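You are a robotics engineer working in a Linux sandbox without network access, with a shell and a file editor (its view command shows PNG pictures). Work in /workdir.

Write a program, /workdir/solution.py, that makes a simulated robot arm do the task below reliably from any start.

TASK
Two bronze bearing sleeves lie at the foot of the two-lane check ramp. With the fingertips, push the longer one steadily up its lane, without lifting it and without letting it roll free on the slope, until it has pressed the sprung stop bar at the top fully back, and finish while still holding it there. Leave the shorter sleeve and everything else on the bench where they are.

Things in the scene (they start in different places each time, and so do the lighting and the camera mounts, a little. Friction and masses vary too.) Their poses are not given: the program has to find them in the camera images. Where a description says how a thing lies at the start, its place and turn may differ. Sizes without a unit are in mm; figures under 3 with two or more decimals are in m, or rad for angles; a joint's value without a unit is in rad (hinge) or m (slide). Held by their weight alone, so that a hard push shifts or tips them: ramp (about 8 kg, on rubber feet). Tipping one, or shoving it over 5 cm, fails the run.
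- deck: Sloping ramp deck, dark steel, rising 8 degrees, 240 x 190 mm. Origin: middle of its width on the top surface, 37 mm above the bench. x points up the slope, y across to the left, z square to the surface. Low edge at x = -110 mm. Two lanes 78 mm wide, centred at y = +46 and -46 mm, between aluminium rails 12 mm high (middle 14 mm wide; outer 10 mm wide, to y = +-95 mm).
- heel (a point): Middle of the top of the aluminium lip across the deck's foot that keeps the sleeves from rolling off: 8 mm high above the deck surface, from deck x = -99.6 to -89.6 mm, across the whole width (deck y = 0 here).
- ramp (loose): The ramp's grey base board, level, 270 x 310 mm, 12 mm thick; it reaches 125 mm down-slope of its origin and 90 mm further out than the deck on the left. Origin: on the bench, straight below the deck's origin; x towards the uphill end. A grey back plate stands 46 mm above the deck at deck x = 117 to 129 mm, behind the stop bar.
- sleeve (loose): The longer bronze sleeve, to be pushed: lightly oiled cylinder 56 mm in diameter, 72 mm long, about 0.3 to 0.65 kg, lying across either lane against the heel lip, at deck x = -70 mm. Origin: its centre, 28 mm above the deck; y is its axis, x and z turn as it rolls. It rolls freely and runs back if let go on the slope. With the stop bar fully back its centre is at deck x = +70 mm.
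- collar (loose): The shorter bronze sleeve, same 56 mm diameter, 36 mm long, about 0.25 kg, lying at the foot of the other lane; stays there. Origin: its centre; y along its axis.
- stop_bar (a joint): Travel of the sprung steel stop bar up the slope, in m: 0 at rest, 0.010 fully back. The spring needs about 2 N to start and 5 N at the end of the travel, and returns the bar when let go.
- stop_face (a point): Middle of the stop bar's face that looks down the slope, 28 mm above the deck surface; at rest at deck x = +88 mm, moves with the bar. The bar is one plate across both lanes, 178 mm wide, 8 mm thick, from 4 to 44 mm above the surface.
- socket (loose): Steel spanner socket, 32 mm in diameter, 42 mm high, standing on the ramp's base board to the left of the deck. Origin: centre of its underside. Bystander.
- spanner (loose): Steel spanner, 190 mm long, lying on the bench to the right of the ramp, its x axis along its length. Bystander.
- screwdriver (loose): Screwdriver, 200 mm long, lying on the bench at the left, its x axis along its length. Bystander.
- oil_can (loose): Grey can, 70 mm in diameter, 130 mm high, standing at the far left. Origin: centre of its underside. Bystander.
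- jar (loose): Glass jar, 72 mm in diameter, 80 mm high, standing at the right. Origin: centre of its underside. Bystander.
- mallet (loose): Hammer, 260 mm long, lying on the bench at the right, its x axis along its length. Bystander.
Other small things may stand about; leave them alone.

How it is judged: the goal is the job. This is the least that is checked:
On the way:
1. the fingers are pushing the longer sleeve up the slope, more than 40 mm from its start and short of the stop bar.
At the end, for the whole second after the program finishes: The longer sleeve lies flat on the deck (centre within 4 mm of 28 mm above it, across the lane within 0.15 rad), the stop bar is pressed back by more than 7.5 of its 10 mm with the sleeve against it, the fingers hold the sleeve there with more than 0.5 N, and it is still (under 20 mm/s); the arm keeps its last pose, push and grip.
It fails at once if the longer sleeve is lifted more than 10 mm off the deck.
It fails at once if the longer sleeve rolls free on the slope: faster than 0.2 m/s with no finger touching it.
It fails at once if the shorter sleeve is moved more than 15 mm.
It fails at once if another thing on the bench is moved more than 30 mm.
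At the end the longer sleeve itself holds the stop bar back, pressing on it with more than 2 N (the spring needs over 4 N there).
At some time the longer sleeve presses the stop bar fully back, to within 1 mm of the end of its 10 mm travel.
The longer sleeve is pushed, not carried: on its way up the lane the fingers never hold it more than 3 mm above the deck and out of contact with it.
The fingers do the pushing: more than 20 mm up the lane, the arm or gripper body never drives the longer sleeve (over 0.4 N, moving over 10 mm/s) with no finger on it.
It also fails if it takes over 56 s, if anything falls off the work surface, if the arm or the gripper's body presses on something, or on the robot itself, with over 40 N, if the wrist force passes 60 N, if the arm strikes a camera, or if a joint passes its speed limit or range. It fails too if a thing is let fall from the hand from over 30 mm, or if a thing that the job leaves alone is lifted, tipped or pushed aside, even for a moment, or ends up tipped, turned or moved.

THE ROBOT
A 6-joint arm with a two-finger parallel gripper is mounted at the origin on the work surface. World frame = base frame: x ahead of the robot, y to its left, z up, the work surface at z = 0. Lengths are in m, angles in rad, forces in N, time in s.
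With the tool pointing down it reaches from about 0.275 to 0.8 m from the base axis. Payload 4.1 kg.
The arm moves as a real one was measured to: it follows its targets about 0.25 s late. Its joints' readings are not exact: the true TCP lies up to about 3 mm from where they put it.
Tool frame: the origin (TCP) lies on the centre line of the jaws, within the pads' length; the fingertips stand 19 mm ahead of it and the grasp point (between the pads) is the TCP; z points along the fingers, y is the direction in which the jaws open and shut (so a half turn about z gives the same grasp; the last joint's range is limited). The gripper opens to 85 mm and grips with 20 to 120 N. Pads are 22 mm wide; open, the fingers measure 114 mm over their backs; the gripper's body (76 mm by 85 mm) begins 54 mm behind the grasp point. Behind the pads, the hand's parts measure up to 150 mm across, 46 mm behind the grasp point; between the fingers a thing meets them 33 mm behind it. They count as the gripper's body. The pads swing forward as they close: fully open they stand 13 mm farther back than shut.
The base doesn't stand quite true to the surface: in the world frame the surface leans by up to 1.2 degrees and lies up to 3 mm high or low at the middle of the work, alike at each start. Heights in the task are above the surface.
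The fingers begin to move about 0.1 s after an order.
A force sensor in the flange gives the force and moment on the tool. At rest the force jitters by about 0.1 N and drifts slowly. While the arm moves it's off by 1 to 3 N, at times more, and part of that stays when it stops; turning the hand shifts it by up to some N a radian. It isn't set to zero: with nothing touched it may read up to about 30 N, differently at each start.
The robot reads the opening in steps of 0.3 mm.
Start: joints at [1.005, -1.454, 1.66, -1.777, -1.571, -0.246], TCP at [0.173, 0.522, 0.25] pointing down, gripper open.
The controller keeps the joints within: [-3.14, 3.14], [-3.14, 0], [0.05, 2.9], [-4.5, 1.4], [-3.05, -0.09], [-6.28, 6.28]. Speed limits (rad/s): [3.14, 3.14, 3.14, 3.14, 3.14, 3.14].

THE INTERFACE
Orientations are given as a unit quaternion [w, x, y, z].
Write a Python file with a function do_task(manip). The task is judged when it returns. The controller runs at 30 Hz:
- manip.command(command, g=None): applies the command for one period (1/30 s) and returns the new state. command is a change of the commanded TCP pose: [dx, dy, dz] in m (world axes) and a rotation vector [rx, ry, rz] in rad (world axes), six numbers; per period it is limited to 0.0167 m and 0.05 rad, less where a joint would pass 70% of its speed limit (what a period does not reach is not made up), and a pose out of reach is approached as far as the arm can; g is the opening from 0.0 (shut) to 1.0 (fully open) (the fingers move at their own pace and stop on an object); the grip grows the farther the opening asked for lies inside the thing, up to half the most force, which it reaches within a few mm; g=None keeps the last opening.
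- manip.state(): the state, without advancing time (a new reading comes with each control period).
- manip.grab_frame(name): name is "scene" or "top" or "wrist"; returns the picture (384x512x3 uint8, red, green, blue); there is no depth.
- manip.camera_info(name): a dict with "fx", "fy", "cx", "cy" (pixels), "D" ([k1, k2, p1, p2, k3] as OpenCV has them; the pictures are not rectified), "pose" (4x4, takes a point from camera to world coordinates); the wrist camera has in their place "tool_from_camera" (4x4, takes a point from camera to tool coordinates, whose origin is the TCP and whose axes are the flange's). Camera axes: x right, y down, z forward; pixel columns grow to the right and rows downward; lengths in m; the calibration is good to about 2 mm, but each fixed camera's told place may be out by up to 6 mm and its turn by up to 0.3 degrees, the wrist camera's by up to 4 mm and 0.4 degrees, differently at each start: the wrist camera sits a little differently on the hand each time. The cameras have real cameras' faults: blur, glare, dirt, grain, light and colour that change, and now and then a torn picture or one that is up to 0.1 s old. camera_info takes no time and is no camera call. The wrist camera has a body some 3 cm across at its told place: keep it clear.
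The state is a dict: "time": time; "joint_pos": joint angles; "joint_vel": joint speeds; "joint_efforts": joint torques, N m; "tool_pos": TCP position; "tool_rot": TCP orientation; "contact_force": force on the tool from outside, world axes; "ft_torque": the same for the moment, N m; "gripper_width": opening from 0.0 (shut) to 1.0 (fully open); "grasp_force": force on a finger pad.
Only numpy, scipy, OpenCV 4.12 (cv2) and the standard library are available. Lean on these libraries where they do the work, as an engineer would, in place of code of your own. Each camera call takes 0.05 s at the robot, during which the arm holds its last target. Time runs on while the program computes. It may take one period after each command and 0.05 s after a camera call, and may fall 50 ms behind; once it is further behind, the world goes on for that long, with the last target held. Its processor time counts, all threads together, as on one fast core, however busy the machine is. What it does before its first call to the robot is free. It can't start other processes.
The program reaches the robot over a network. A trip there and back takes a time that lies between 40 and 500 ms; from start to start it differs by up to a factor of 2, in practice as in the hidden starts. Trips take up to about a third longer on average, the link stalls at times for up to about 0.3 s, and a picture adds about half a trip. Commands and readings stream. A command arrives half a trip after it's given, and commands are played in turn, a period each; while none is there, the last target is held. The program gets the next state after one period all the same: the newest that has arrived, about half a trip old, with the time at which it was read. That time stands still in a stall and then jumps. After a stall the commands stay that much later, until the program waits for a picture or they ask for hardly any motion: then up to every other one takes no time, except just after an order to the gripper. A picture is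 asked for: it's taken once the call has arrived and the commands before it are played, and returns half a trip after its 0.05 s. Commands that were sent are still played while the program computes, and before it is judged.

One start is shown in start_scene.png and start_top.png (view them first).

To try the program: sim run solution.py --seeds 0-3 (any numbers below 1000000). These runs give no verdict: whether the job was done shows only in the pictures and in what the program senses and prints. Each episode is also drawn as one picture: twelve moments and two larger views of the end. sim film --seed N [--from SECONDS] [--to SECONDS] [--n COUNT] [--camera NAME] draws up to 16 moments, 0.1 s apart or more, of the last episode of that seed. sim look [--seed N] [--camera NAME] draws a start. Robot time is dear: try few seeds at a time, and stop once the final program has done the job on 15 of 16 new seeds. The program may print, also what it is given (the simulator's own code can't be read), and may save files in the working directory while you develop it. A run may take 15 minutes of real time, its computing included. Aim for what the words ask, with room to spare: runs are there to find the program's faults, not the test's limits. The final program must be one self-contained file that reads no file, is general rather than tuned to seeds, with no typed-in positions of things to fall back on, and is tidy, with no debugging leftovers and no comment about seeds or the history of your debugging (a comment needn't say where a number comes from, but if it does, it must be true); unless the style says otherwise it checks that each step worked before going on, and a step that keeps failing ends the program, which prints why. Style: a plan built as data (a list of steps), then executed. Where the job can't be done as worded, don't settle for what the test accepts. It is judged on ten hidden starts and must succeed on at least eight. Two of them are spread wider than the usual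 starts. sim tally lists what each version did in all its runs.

View /workdir/start_scene.png

View /workdir/start_top.png

```bash
cd /workdir; ls -la; sim --help; sim run --help; sim look --help; sim film --help; nproc
```

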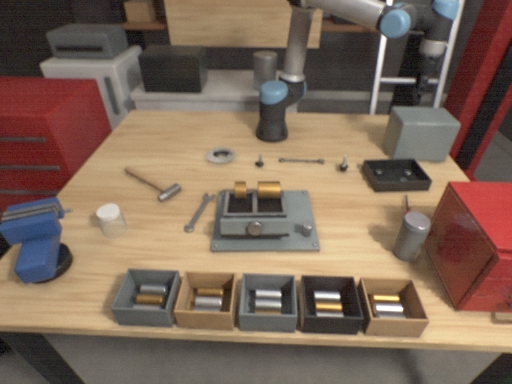

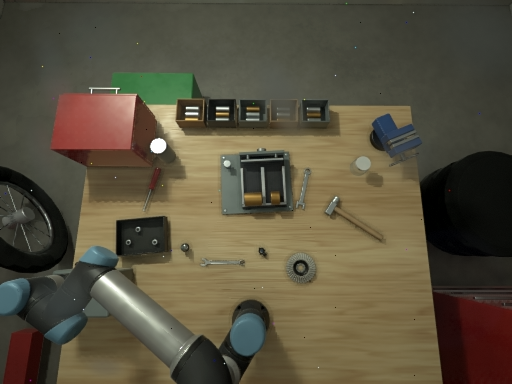

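```text
total 500
drwxr-xr-x  3 agent agent   4096 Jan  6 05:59 .
drwxr-xr-x 23 root  root    4096 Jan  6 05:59 ..
drwxr-xr-x  2 agent agent   4096 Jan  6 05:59 pics
-rw-r--r--  1 agent agent 289748 Jan  1  1970 start_scene.png
-rw-r--r--  1 agent agent 206742 Jan  1  1970 start_top.png
usage: sim [-h] {run,look,film,tally} ...

positional arguments:
  {run,look,film,tally}

options:
  -h, --help            show this help message and exit
usage: sim run [-h] [--seeds SEEDS] [--film] program

positional arguments:
  program

options:
  -h, --help     show this help message and exit
  --seeds SEEDS
  --film
usage: sim look [-h] [--seed SEED] [--camera CAMERA]

options:
  -h, --help       show this help message and exit
  --seed SEED
  --camera CAMERA
usage: sim film [-h] [--seed SEED] [--from START] [--to STOP] [--n N]
                [--camera CAMERA]

options:
  -h, --help       show this help message and exit
  --seed SEED
  --from START
  --to STOP
  --n N
  --camera CAMERA
4
```

```bash
cd /workdir; for s in 1 2 3 4 5 6; do sim look --seed $s --camera top; done; sim look --seed 1 --camera wrist; ls pics; python3 -c "import cv2,scipy,numpy;print(cv2.__version__,scipy.__version__,numpy.__version__)"; python3 -c "import matplotlib"
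```

```text
picture: /workdir/pics/look_1.png
picture: /workdir/pics/look_2.png
picture: /workdir/pics/look_3.png
picture: /workdir/pics/look_4.png
picture: /workdir/pics/look_5.png
picture: /workdir/pics/look_6.png
picture: /workdir/pics/look_7.png
look_1.png
look_2.png
look_3.png
look_4.png
look_5.png
look_6.png
look_7.png
4.12.0 1.16.1 2.3.5
Traceback (most recent call last):
  File "<string>", line 1, in <module>
    import matplotlib
ModuleNotFoundError: No module named 'matplotlib'
```

```bash
cd /workdir; python3 -c "
import cv2,numpy as np
ims=[cv2.imread(f'pics/look_{i}.png') for i in range(1,7)]
print(ims[0].shape)
cv2.imwrite('m.png',np.vstack([np.hstack(ims[:3]),np.hstack(ims[3:])]))"
```

View /workdir/m.png

View /workdir/pics/look_7.png

```text
(384, 512, 3)
```

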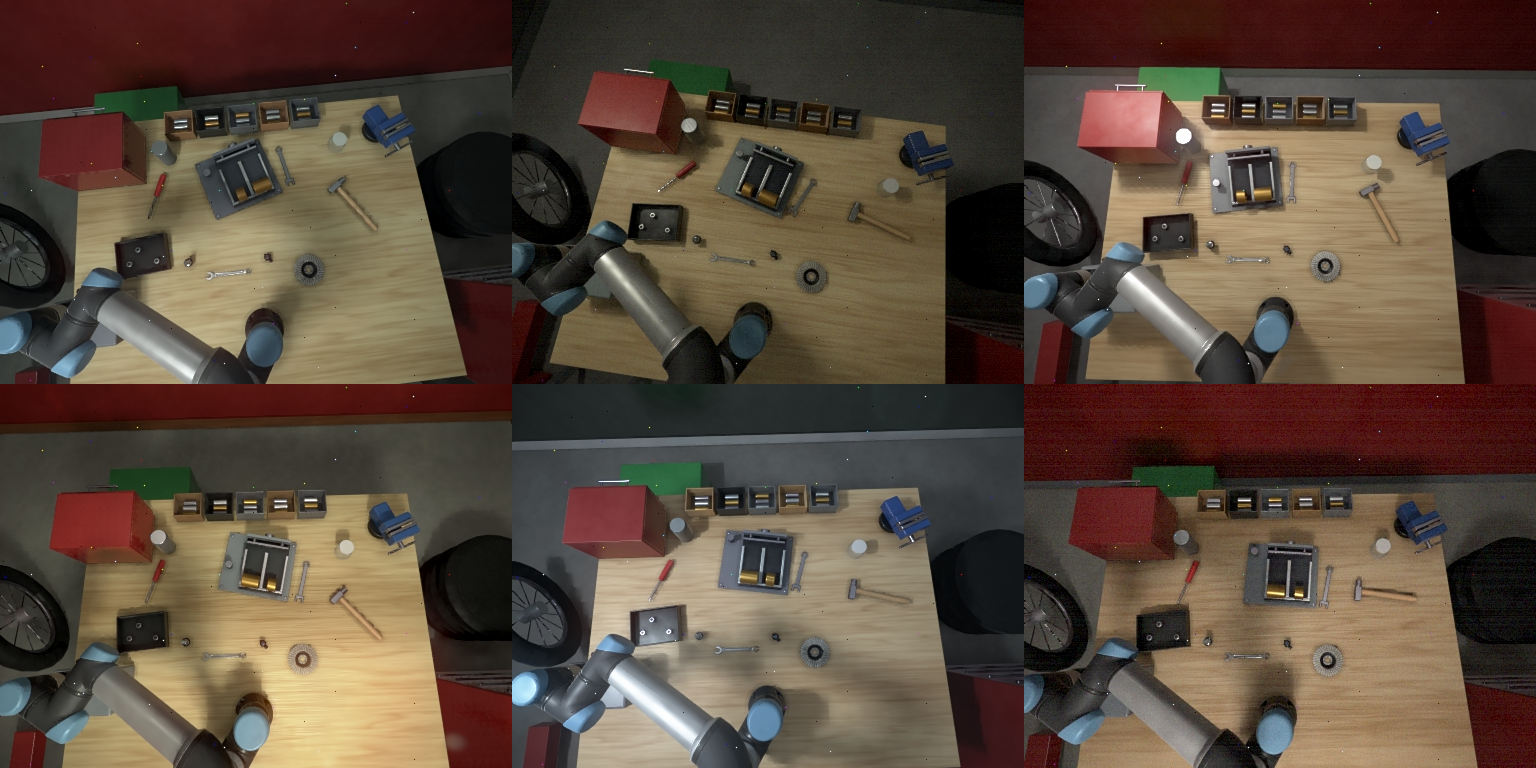

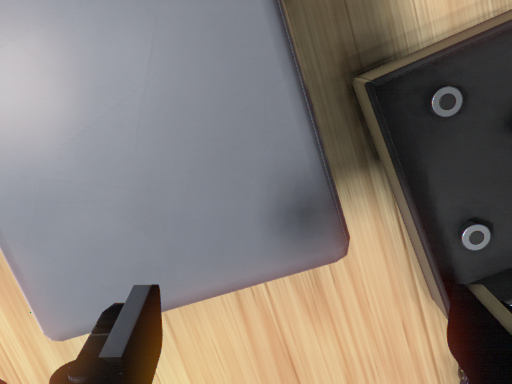

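```bash
cd /workdir; mkdir -p data; cat > probe0.py <<'E'
import numpy as np, cv2
from scipy.spatial.transform import Rotation as R
def do_task(m):
    np.set_printoptions(precision=4,suppress=True)
    for c in ("top","scene","wrist"): print(c,m.camera_info(c))
    s=m.state(); print(s)
    print(R.from_quat(s['tool_rot'],scalar_first=True).as_matrix())
E
sim run probe0.py --seeds 1
```

```text
seed 1: ran (1.3 s)
  peaks (forces smoothed over 0.04 s; joint_speed as a share of its limit): {'wrist_N': 0.02, 'joint_speed': 0.0}
  printed:
    top {'fx': 278.6346666666667, 'fy': 278.6346666666667, 'cx': 263.21200000000005, 'cy': 191.12133333333335, 'D': array([0., 0., 0., 0., 0.]), 'pose': array([[-0.1102, -0.9656,  0.2355,  0.2588],
           [-0.9939,  0.1071, -0.026 , -0.0201],
           [-0.0001, -0.2369, -0.9715,  1.1842],
           [ 0.    ,  0.    ,  0.    ,  1.    ]])}
    scene {'fx': 314.16, 'fy': 313.648, 'cx': 259.56399999999996, 'cy': 193.81199999999998, 'D': array([-0.054 ,  0.0604, -0.0001,  0.0004, -0.0197]), 'pose': array([[-0.0418,  0.6555, -0.7541,  1.272 ],
           [ 0.999 ,  0.014 , -0.0432, -0.0064],
           [-0.0177, -0.7551, -0.6554,  0.6944],
           [ 0.    ,  0.    ,  0.    ,  1.    ]])}
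    wrist {'fx': 486.88000000000005, 'fy': 486.88000000000005, 'cx': 249.18, 'cy': 194.3, 'D': array([0.0161, 0.    , 0.    , 0.    , 0.    ]), 'tool_from_camera': array([[-0.0008, -0.9574, -0.2889,  0.0742],
           [ 1.    , -0.0006, -0.0008, -0.0188],
           [ 0.0005, -0.2889,  0.9574, -0.1233],
           [ 0.    ,  0.    ,  0.    ,  1.    ]])}
    {'time': 0.0, 'joint_pos': array([ 1.0049, -1.4535,  1.66  , -1.7773, -1.5708, -0.2461]), 'joint_vel': array([-0.0004,  0.0005, -0.0027,  0.0001,  0.0034,  0.0027]), 'joint_efforts': array([  0.3409, -27.8796, -22.6463,  -2.5449,   0.0473,   0.0373]), 'tool_pos': array([0.1729, 0.5221, 0.2503]), 'tool_rot': array([-0.    ,  0.8107,  0.5855,  0.    ]), 'contact_force': array([ 1.0344, -7.7464, -3.3645]), 'ft_torque': array([-0.0807,  0.03  , -0.0853]), 'grasp_force': 0.0, 'gripper_width': 1.0004683840749415}
    [[ 0.3144  0.9493  0.    ]
     [ 0.9493 -0.3144  0.    ]
     [ 0.      0.     -1.    ]]
1 run
```

```bash
cd /workdir; cat > probe1.py <<'E'
import numpy as np, cv2, pickle, os, time
from scipy.spatial.transform import Rotation as R
def do_task(m):
    s=m.state(); P=[np.array(s['tool_pos']),R.from_quat(s['tool_rot'],scalar_first=True)]
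    def go(p,r,T,g=None):
        n=int(T*30); p0,r0=P; rv=(r*r0.inv()).as_rotvec(); u=np.linspace(0,1,n+1); u=u*u*(3-2*u)
        for d in np.diff(u): m.command(np.r_[(p-p0)*d,rv*d],g)
        P[:]=[p,r]
    def wait(T):
        for _ in range(int(T*30)): m.command(np.zeros(6))
    D={c:(m.grab_frame(c),m.camera_info(c)) for c in("top","scene")}
    down=R.from_matrix(np.diag([1.,-1,-1]))
    go(P[0]+[0,0,.07],P[1],.6)
    go(np.array([.58,0,.36]),R.from_euler('y',-17,degrees=True)*down,2.5,.4)
    wait(1.)
    D['w1']=(m.grab_frame('wrist'),m.camera_info('wrist'),m.state())
    print(m.state()['tool_pos'],m.state()['time'])
    go(np.array([.56,0,.26]),R.from_euler('y',-17,degrees=True)*down,1)
    wait(1.)
    D['w2']=(m.grab_frame('wrist'),m.camera_info('wrist'),m.state())
    print(m.state()['tool_pos'],m.state()['time'])
    pickle.dump(D,open('data/a_%.4f.pkl'%D['top'][1]['pose'][0,3],'wb'))
E
sim run probe1.py --seeds 1-6; ls data
```

```text
seed 1: ran (9.44 s)
  peaks (forces smoothed over 0.04 s; joint_speed as a share of its limit): {'wrist_N': 0.62, 'joint_speed': 0.28}
  printed:
    [ 5.79998957e-01 -5.26673984e-06  3.59994969e-01] 5.5
    [ 5.59998833e-01 -5.72742822e-06  2.60000934e-01] 8.0
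seed 2: ran (9.11 s)
  peaks (forces smoothed over 0.04 s; joint_speed as a share of its limit): {'wrist_N': 0.63, 'joint_speed': 0.28}
  printed:
    [5.80000911e-01 4.95970078e-06 3.60005476e-01] 5.275
    [ 5.60001660e-01 -2.98471937e-06  2.59996247e-01] 7.6917
seed 3: ran (9.09 s)
  peaks (forces smoothed over 0.04 s; joint_speed as a share of its limit): {'wrist_N': 0.63, 'joint_speed': 0.28}
  printed:
    [ 5.80000552e-01 -1.90171519e-06  3.59992052e-01] 5.2083
    [ 5.60001660e-01 -2.98471937e-06  2.59996247e-01] 7.675
seed 4: ran (9.45 s)
  peaks (forces smoothed over 0.04 s; joint_speed as a share of its limit): {'wrist_N': 0.74, 'joint_speed': 0.28}
  printed:
    [5.79996527e-01 2.36106700e-06 3.59996978e-01] 5.4833
    [ 5.60002433e-01 -4.08463380e-08  2.59996484e-01] 7.9917
seed 5: ran (9.85 s)
  peaks (forces smoothed over 0.04 s; joint_speed as a share of its limit): {'wrist_N': 0.62, 'joint_speed': 0.28}
  printed:
    [5.79998957e-01 1.69324765e-06 3.59994969e-01] 5.7833
    [5.59998833e-01 9.92557782e-07 2.60000934e-01] 8.375
seed 6: ran (9.21 s)
  peaks (forces smoothed over 0.04 s; joint_speed as a share of its limit): {'wrist_N': 0.64, 'joint_speed': 0.28}
  printed:
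    [5.79985950e-01 1.60314096e-05 3.59996747e-01] 5.2667
    [5.59996413e-01 1.68753810e-06 2.60002888e-01] 7.775
seed 1 drawn, picture: /workdir/pics/film_7_1.png
seed 2 drawn, picture: /workdir/pics/film_7_2.png
seed 3 drawn, picture: /workdir/pics/film_7_3.png
seed 4 drawn, picture: /workdir/pics/film_7_4.png
seed 5 drawn, picture: /workdir/pics/film_7_5.png
seed 6 drawn, picture: /workdir/pics/film_7_6.png
6 run
a_0.2545.pkl
a_0.2566.pkl
a_0.2588.pkl
a_0.2624.pkl
a_0.2741.pkl
a_0.2858.pkl
```

```bash
cd /workdir; python3 -c "
import cv2,numpy as np,pickle,glob
Ds=[pickle.load(open(f,'rb')) for f in sorted(glob.glob('data/a*'))]
for k in('w1','w2'):
  ims=[D[k][0][...,::-1] for D in Ds]
  cv2.imwrite(k+'.png',np.vstack([np.hstack(ims[:3]),np.hstack(ims[3:])]))"
```

View /workdir/w1.png

View /workdir/w2.png

View /workdir/pics/film_7_1.png

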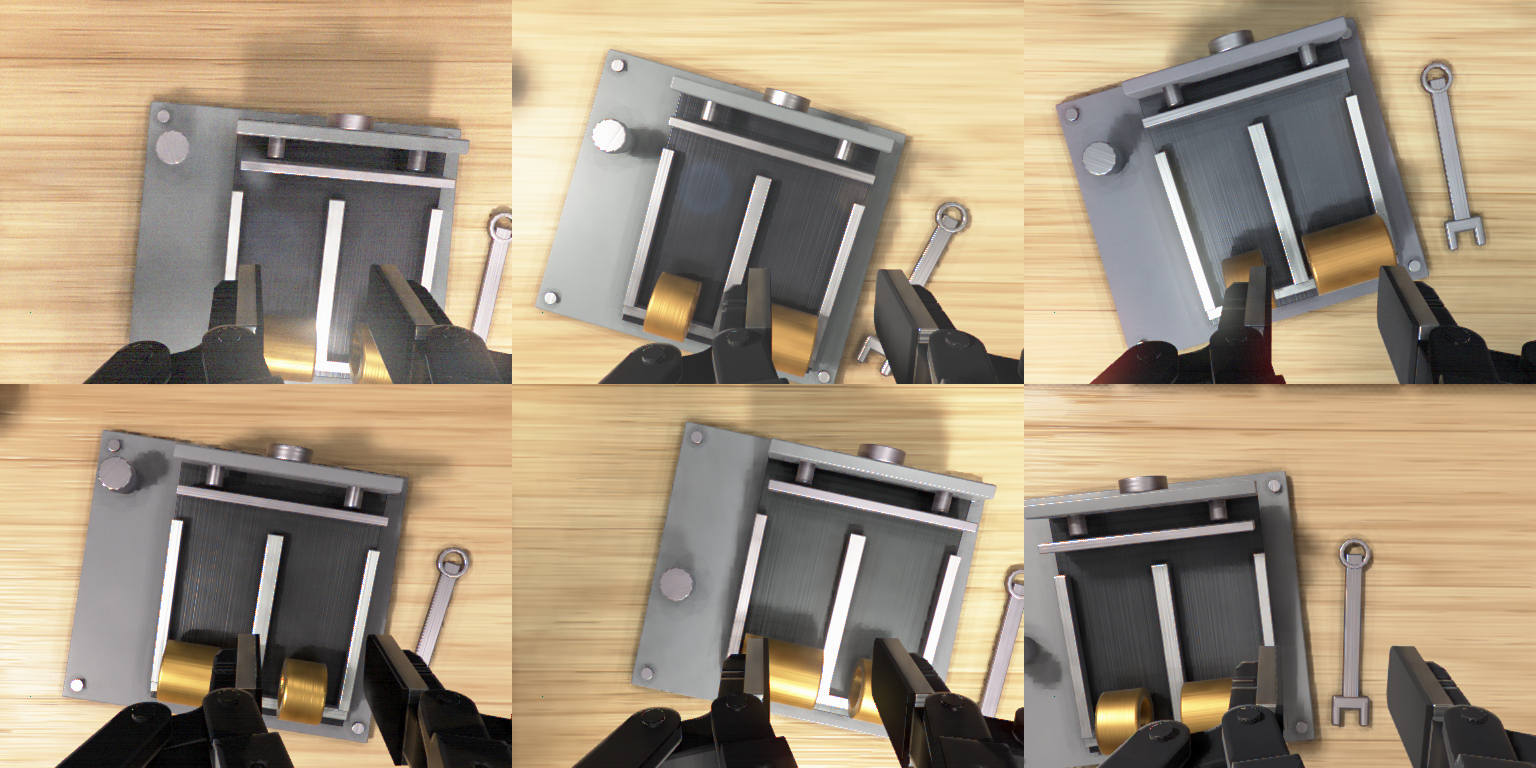

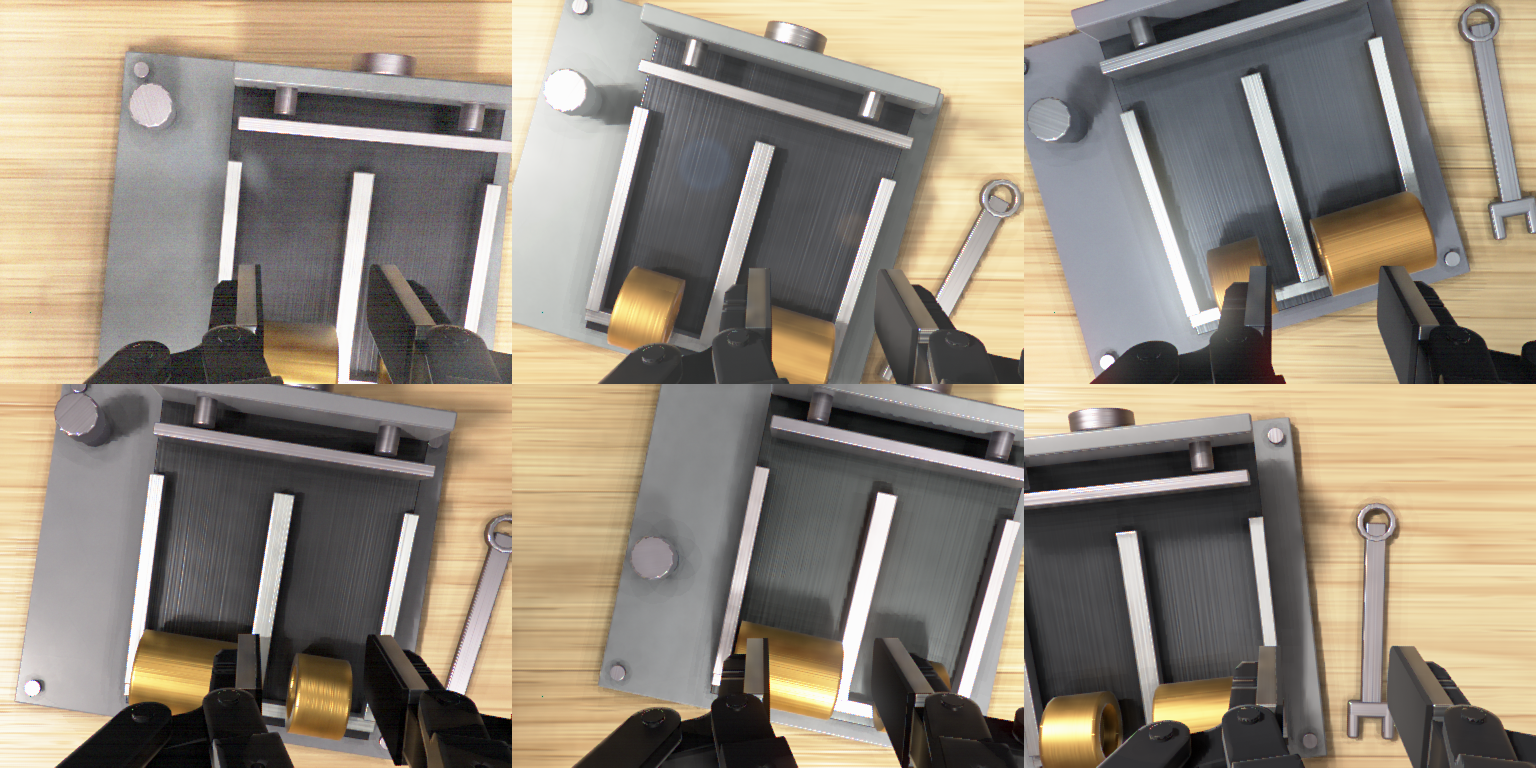

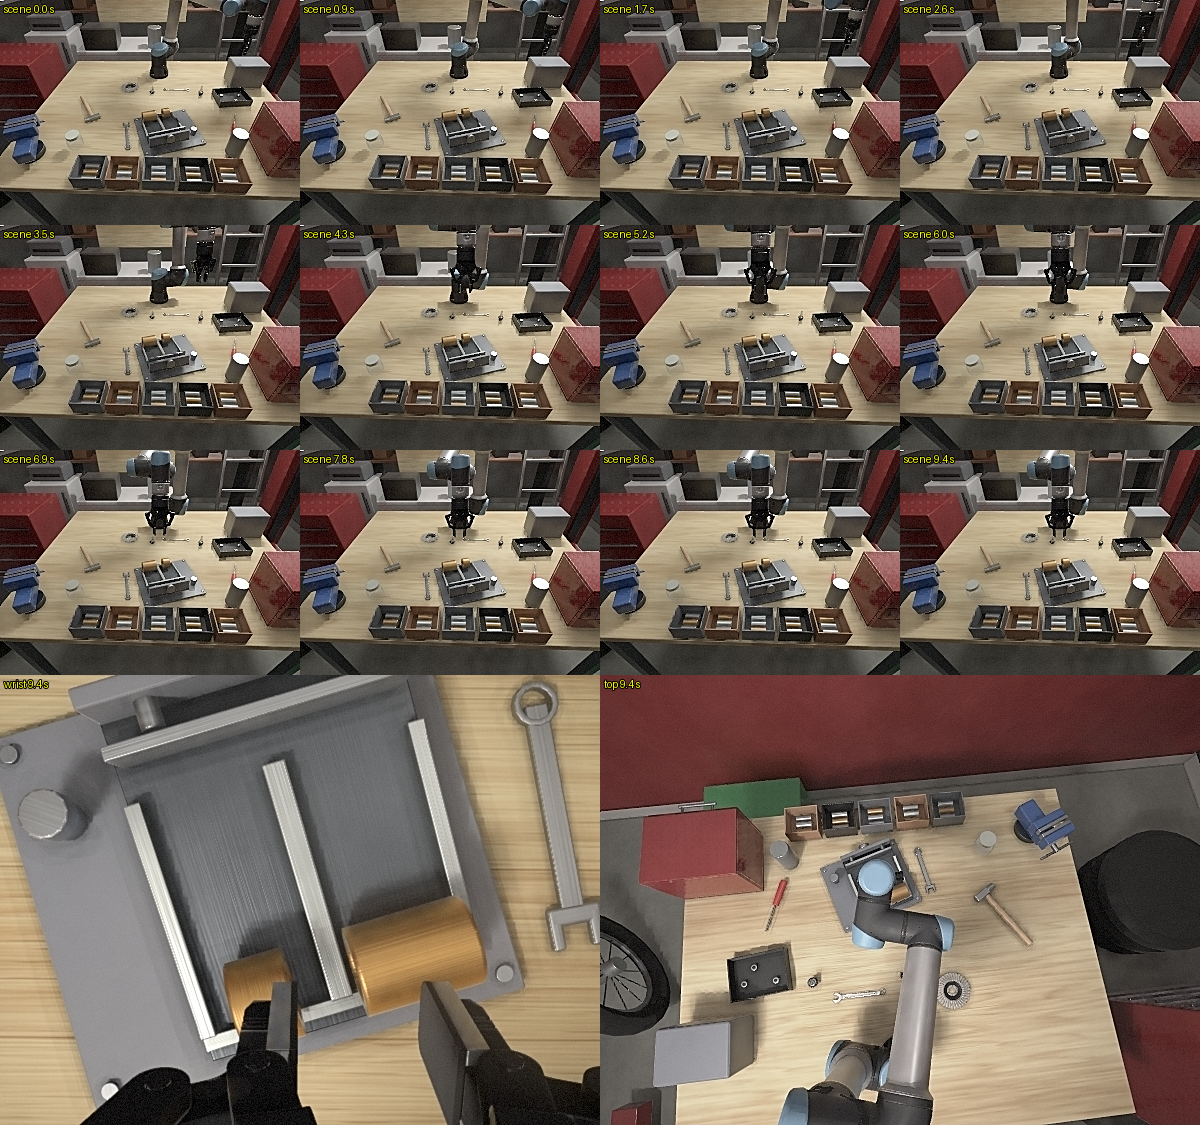

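```bash
cd /workdir; cat > solution.py <<'E'
"""Push the longer bronze sleeve up its lane and hold it against the stop bar.

The top camera finds the ramp roughly.  The wrist camera then fits the ramp's known
geometry and measures both sleeves.  The hand, square to the deck with its fingers a
little apart, pushes the sleeve up the lane and stops on the force of the bar's end stop.

"Deck" coordinates: x up the slope, y to the left, z square to the surface; lengths in m.
"""
from collections import deque
from dataclasses import dataclass

import cv2
import numpy as np
from scipy.ndimage import gaussian_filter1d, map_coordinates
from scipy.optimize import least_squares
from scipy.spatial.transform import Rotation

# The ramp, in deck coordinates.
SLOPE = np.radians(8.0)
DECK_HEIGHT = 0.037
LANE_Y = 0.046
LANE_WIDTH = 0.078
RAIL_TOP = 0.012
RAIL_END = 0.057
RAILS_Y = [(-0.095, -0.085), (-0.007, 0.007), (0.085, 0.095)]
BAR_FACE = 0.088
BAR_THICKNESS = 0.008
BAR_HALF_WIDTH = 0.089
BAR_TOP = 0.044
BAR_TRAVEL = 0.010
SLEEVE_RADIUS = 0.028
SLEEVE_START = -0.070
LONG_LENGTH = 0.072
SHORT_LENGTH = 0.036

# The ramp from above, painted in order: x range, y range, brightness, warmth of colour.
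PLAN_VIEW = [
    ((-0.150, 0.170), (-0.150, 0.210), 0.8, 1.0),                        # bench
    ((-0.125, 0.145), (-0.125, 0.185), 0.5, 0.0),                        # base board
    ((-0.110, 0.117), (-0.095, 0.095), 0.0, 0.0),                        # deck
    *[((-0.100, RAIL_END), y, 1.0, 0.0) for y in RAILS_Y],               # rails
    ((0.088, 0.096), (-0.089, 0.089), 0.8, 0.0),                         # stop bar
    ((-0.098, -0.042), (-0.073, -0.019), 0.6, 1.0),                      # sleeves
    ((-0.098, -0.042), (0.019, 0.073), 0.6, 1.0),
]


class StepFailed(Exception):
    """A step's own check found that it did not work."""


# ---------------------------------------------------------------- geometry

def pose_of(rotation, position):
    pose = np.eye(4)
    pose[:3, :3] = rotation.as_matrix()
    pose[:3, 3] = position
    return pose


def rotation_of(pose):
    return Rotation.from_matrix(pose[:3, :3])


def transform(pose, points):
    return np.asarray(points) @ pose[:3, :3].T + pose[:3, 3]


def shifted(pose, offset):
    """The pose moved by an offset in its own axes."""
    return pose @ pose_of(Rotation.identity(), offset)


def tool_pose(state):
    return pose_of(Rotation.from_quat(state["tool_rot"], scalar_first=True), state["tool_pos"])


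def deck_pose(x, y, yaw):
    """The deck of a ramp that stands at x, y on a level bench."""
    return pose_of(Rotation.from_euler("yz", [-SLOPE, yaw]), [x, y, DECK_HEIGHT])


def yaw_of(pose):
    return np.arctan2(pose[1, 0], pose[0, 0])


# ---------------------------------------------------------------- vision

class View:
    """A picture, as log brightness and warmth of colour, with its camera."""

    def __init__(self, picture, info, camera_pose):
        rgb = picture.astype(np.float32)
        self.brightness = np.log(rgb.mean(axis=2) + 20)
        rgb = cv2.GaussianBlur(rgb, (0, 0), 0.8)
        self.warmth = (rgb[..., 0] - rgb[..., 2]) / (rgb[..., 0] + rgb[..., 2] + 20)
        self.info = info
        self.pose = np.asarray(camera_pose)

    def project(self, frame, points):
        """Pixel columns and rows of points given in a frame."""
        p = transform(np.linalg.inv(self.pose) @ frame, points)
        x, y = p[..., 0] / p[..., 2], p[..., 1] / p[..., 2]
        k1, k2, p1, p2, k3 = self.info["D"]
        r2 = x * x + y * y
        radial = 1 + r2 * (k1 + r2 * (k2 + r2 * k3))
        u = x * radial + 2 * p1 * x * y + p2 * (r2 + 2 * x * x)
        v = y * radial + 2 * p2 * x * y + p1 * (r2 + 2 * y * y)
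        return np.stack([self.info["fx"] * u + self.info["cx"],
                         self.info["fy"] * v + self.info["cy"]], axis=-1)

    def rectify(self, frame, xs, ys, z):
        """Brightness and warmth on a grid in the frame's plane z; rows run along xs."""
        grid = np.stack(np.broadcast_arrays(xs[:, None], ys[None, :], z), axis=-1)
        pixels = self.project(frame, grid).astype(np.float32)
        return [cv2.remap(channel, pixels, None, cv2.INTER_LINEAR, borderMode=cv2.BORDER_REPLICATE)
                for channel in (self.brightness, self.warmth)]


def paint_plan_view(xs, ys):
    """The brightness and warmth templates of the ramp on a grid."""
    layers = np.zeros((2, len(xs), len(ys)), np.float32)
    for (x0, x1), (y0, y1), *values in PLAN_VIEW:
        inside = np.outer((xs >= x0) & (xs <= x1), (ys >= y0) & (ys <= y1))
        layers[:, inside] = np.array(values)[:, None]
    return [cv2.GaussianBlur(layer, (0, 0), 0.7) for layer in layers]


def match_ramp(view, planes, window, reach, cell):
    """Slide a window of the plan view up to `reach` over each candidate plane.

    Returns the best correlation and the plane moved to where it was found."""
    xs, ys = (np.arange(low, high, cell) for low, high in window)
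    templates = paint_plan_view(xs, ys)
    margin = round(reach / cell)
    wide_xs, wide_ys = (a[0] + cell * np.arange(-margin, len(a) + margin) for a in (xs, ys))
    matches = []
    for plane in planes:
        layers = view.rectify(plane, wide_xs, wide_ys, RAIL_TOP)
        scores = np.mean([cv2.matchTemplate(layer, template, cv2.TM_CCOEFF_NORMED)
                          for layer, template in zip(layers, templates)], axis=0)
        _, score, _, (column, row) = cv2.minMaxLoc(scores)
        matches.append((score, shifted(plane, [(row - margin) * cell, (column - margin) * cell, 0])))
    return max(matches, key=lambda match: match[0])


def edge_model():
    """Points on the outlines of the rails' and the bar's bright tops, and their outward normals."""
    edges = []
    for low, high in RAILS_Y:
        for x in np.linspace(-0.030, RAIL_END - 0.005, 14):
            edges += [(x, low, RAIL_TOP, 0, -1, 0), (x, high, RAIL_TOP, 0, 1, 0)]
        for y in np.linspace(low + 0.003, high - 0.003, 3):
            edges.append((RAIL_END, y, RAIL_TOP, 1, 0, 0))
    for y in np.linspace(-0.080, 0.080, 20):
        edges += [(BAR_FACE, y, BAR_TOP, -1, 0, 0), (BAR_FACE + BAR_THICKNESS, y, BAR_TOP, 1, 0, 0)]
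    return np.hsplit(np.array(edges, float), 2)


def find_edges(view, deck, points, normals, reach):
    """The steepest bright-to-dark step within `reach` along each normal.

    Returns its pixel, the normal in the picture, and whether the step is a clear one."""
    offsets = np.linspace(-reach, reach, 2 * round(reach / 0.00025) + 1)
    pixels = view.project(deck, points[:, None] + offsets[None, :, None] * normals[:, None])
    along = np.cross(normals, [0, 0, 1])
    tangents = view.project(deck, points + 0.001 * along) - view.project(deck, points)
    profiles = np.mean([map_coordinates(view.brightness, (pixels + k * tangents[:, None]).T[::-1],
                                        order=1, mode="nearest").T for k in (-1, 0, 1)], axis=0)
    fall_per_mm = -4 * gaussian_filter1d(np.exp(profiles), 2.0, axis=1, order=1, mode="nearest")
    best = fall_per_mm.argmax(axis=1)
    rows = np.arange(len(points))
    contrast = fall_per_mm[rows, best] / np.exp(profiles[rows, best])
    clear = (contrast > 0.05) & (best > 0) & (best < len(offsets) - 1)
    across = tangents[:, ::-1] * [1, -1] / np.linalg.norm(tangents, axis=1, keepdims=True)
    return pixels[rows, best], across, clear


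def fit_deck(view, guess):
    """Refine the deck's pose on the model's edges; also the share of them that fit."""
    points, normals = edge_model()

    def moved(change):
        return guess @ pose_of(Rotation.from_rotvec(change[3:]), change[:3])

    def misfit(change):
        return np.sum((view.project(moved(change), points) - found) * across, axis=1)

    def residuals(change):
        # One view shows the deck's lean poorly, so it is held near the nominal one.
        return np.r_[misfit(change)[clear], np.repeat(change[3:5] / 0.02, 10)]

    change = np.zeros(6)
    for reach in (0.008, 0.004, 0.0025):
        found, across, clear = find_edges(view, moved(change), points, normals, reach)
        change = least_squares(residuals, change, loss="soft_l1", f_scale=0.5, x_scale=0.01).x
    fits = clear & (np.abs(misfit(change)) < 1.5)
    on_rail = points[:, 2] == RAIL_TOP
    return moved(change), min(fits[on_rail].mean(), fits[~on_rail].mean())


def sleeve_length(view, deck, lane_y, x):
    """How much of the lane's width is bronze above a sleeve whose centre is at x."""
    cell = 0.001
    ys = lane_y + np.arange(-LANE_WIDTH / 2, LANE_WIDTH / 2, cell)
    xs = np.arange(-0.018, 0.018, cell)
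    top = SLEEVE_RADIUS + np.sqrt(SLEEVE_RADIUS ** 2 - xs[:, None] ** 2)
    _, warmth = view.rectify(deck, x + xs, ys, top)
    _, bare_deck = view.rectify(deck, np.arange(-0.010, 0.050, cell), ys, 0.0)
    bronze = np.percentile(warmth, 75, axis=0) - np.median(bare_deck)
    return cell * np.count_nonzero(bronze > max(0.08, 0.45 * np.percentile(bronze, 80)))
E
cat > t1.py <<'E'
import pickle,glob,time
from solution import *
out=[]
for f in sorted(glob.glob('data/a*')):
    D=pickle.load(open(f,'rb'))
    t=time.time()
    v=View(D['top'][0],D['top'][1],D['top'][1]['pose'])
    planes=[pose_of(Rotation.from_euler('z',a),[.55,0,DECK_HEIGHT]) for a in np.radians(np.arange(-90,91,3))]
    sc,p=match_ramp(v,planes,((-.15,.17),(-.15,.21)),.3,.004)
    print(f,'top %.2f'%sc,p[:3,3].round(4),np.degrees(yaw_of(p)).round(1),round(time.time()-t,2))
    for k in('w1','w2'):
        t=time.time()
        im,info,s=D[k]; w=View(im,info,tool_pose(s)@info['tool_from_camera'])
        sc,g=match_ramp(w,[deck_pose(*p[:2,3],yaw_of(p)+a) for a in np.radians(np.arange(-6,6.1,1.5))],((-.06,.08),(-.11,.11)),.03,.002)
        d,q=fit_deck(w,g)
        print('   ',k,'%.2f %.2f'%(sc,q),g[:3,3].round(4),d[:3,3].round(4),rotation_of(d).as_euler('xyz',degrees=True).round(2),[sleeve_length(w,d,y,-.07) for y in(.046,-.046)],round(time.time()-t,2))
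        if k=='w1':
            b,_=w.rectify(d,np.arange(.14,-.13,-.0005),np.arange(.125,-.125,-.0005),RAIL_TOP)
            prof=b[:,245:255].mean(1); i=np.argmax(np.diff(np.exp(prof))[140:190])+140.5; print('      rail end',.14-i*.0005)
            o=cv2.resize(im[...,::-1],None,fx=1.25,fy=1.25)
            for u in w.project(d,edge_model()[0]): cv2.circle(o,tuple(np.round((u+.5)*1.25-.5).astype(int)),1,(0,0,255),-1)
            out.append(o)
cv2.imwrite('m.png',np.vstack([np.hstack(out[:3]),np.hstack(out[3:])]))
E
python3 t1.py
```

View /workdir/m.png

```text
data/a_0.2545.pkl top 0.77 [ 0.5511 -0.0561  0.037 ] -3.0 1.15
    w1 0.42 0.78 [ 0.5395 -0.0529  0.0353] [ 0.5482 -0.054   0.0399] [-0.02 -8.01 -5.24] [np.float64(0.046), np.float64(0.034)] 0.15
      rail end 0.06575000000000002
    w2 0.46 0.12 [ 0.5392 -0.0552  0.0353] [ 0.5357 -0.0536  0.0383] [ 0.27 -8.11 -5.23] [np.float64(0.046), np.float64(0.017)] 0.15
data/a_0.2566.pkl top 0.75 [0.5758 0.0345 0.037 ] -15.0 0.61
    w1 0.72 0.90 [0.5682 0.0365 0.0359] [0.5718 0.0345 0.0368] [  0.22  -8.01 -16.18] [np.float64(0.04), np.float64(0.038)] 0.12
      rail end 0.06575000000000002
    w2 0.74 0.90 [0.5676 0.0346 0.0359] [0.5714 0.034  0.037 ] [  0.24  -8.04 -16.16] [np.float64(0.042), np.float64(0.043000000000000003)] 0.12
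data/a_0.2588.pkl top 0.76 [0.6147 0.021  0.037 ] 18.0 0.6
    w1 0.64 0.90 [0.6158 0.0172 0.037 ] [0.6193 0.0181 0.0388] [ 1.000e-02 -7.980e+00  1.647e+01] [np.float64(0.04), np.float64(0.075)] 0.13
      rail end 0.06525000000000002
    w2 0.64 0.88 [0.6139 0.0166 0.0367] [0.619  0.0175 0.0389] [-0.12 -7.97 16.56] [np.float64(0.031), np.float64(0.075)] 0.12
data/a_0.2624.pkl top 0.80 [0.5874 0.0062 0.037 ] -9.0 0.61
    w1 0.64 0.90 [0.5897 0.0078 0.0373] [0.5935 0.0053 0.0375] [-0.08 -8.02 -8.93] [np.float64(0.046), np.float64(0.043000000000000003)] 0.13
      rail end 0.06525000000000002
    w2 0.64 0.88 [0.5894 0.0059 0.0373] [0.593  0.0046 0.0378] [ 0.13 -7.97 -8.9 ] [np.float64(0.052000000000000005), np.float64(0.041)] 0.11
data/a_0.2741.pkl top 0.79 [ 0.587  -0.0569  0.037 ] -12.0 0.61
    w1 0.57 0.90 [ 0.5932 -0.056   0.0378] [ 0.5941 -0.0558  0.0352] [  0.26  -7.99 -12.12] [np.float64(0.05), np.float64(0.066)] 0.12
      rail end 0.06575000000000002
    w2 0.60 0.90 [ 0.5932 -0.056   0.0378] [ 0.5939 -0.0565  0.0354] [  0.33  -8.01 -12.08] [np.float64(0.051000000000000004), np.float64(0.05)] 0.11
data/a_0.2858.pkl top 0.70 [0.5647 0.1117 0.037 ] 9.0 0.57
    w1 0.70 0.88 [0.5623 0.1154 0.0367] [0.5663 0.1149 0.0402] [-0.04 -8.02  6.33] [np.float64(0.049), np.float64(0.039)] 0.13
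      rail end 0.06525000000000002
    w2 0.63 0.62 [0.5604 0.1152 0.0364] [0.5663 0.1142 0.0404] [ 0.11 -8.04  6.03] [np.float64(0.053), np.float64(0.025)] 0.13
```

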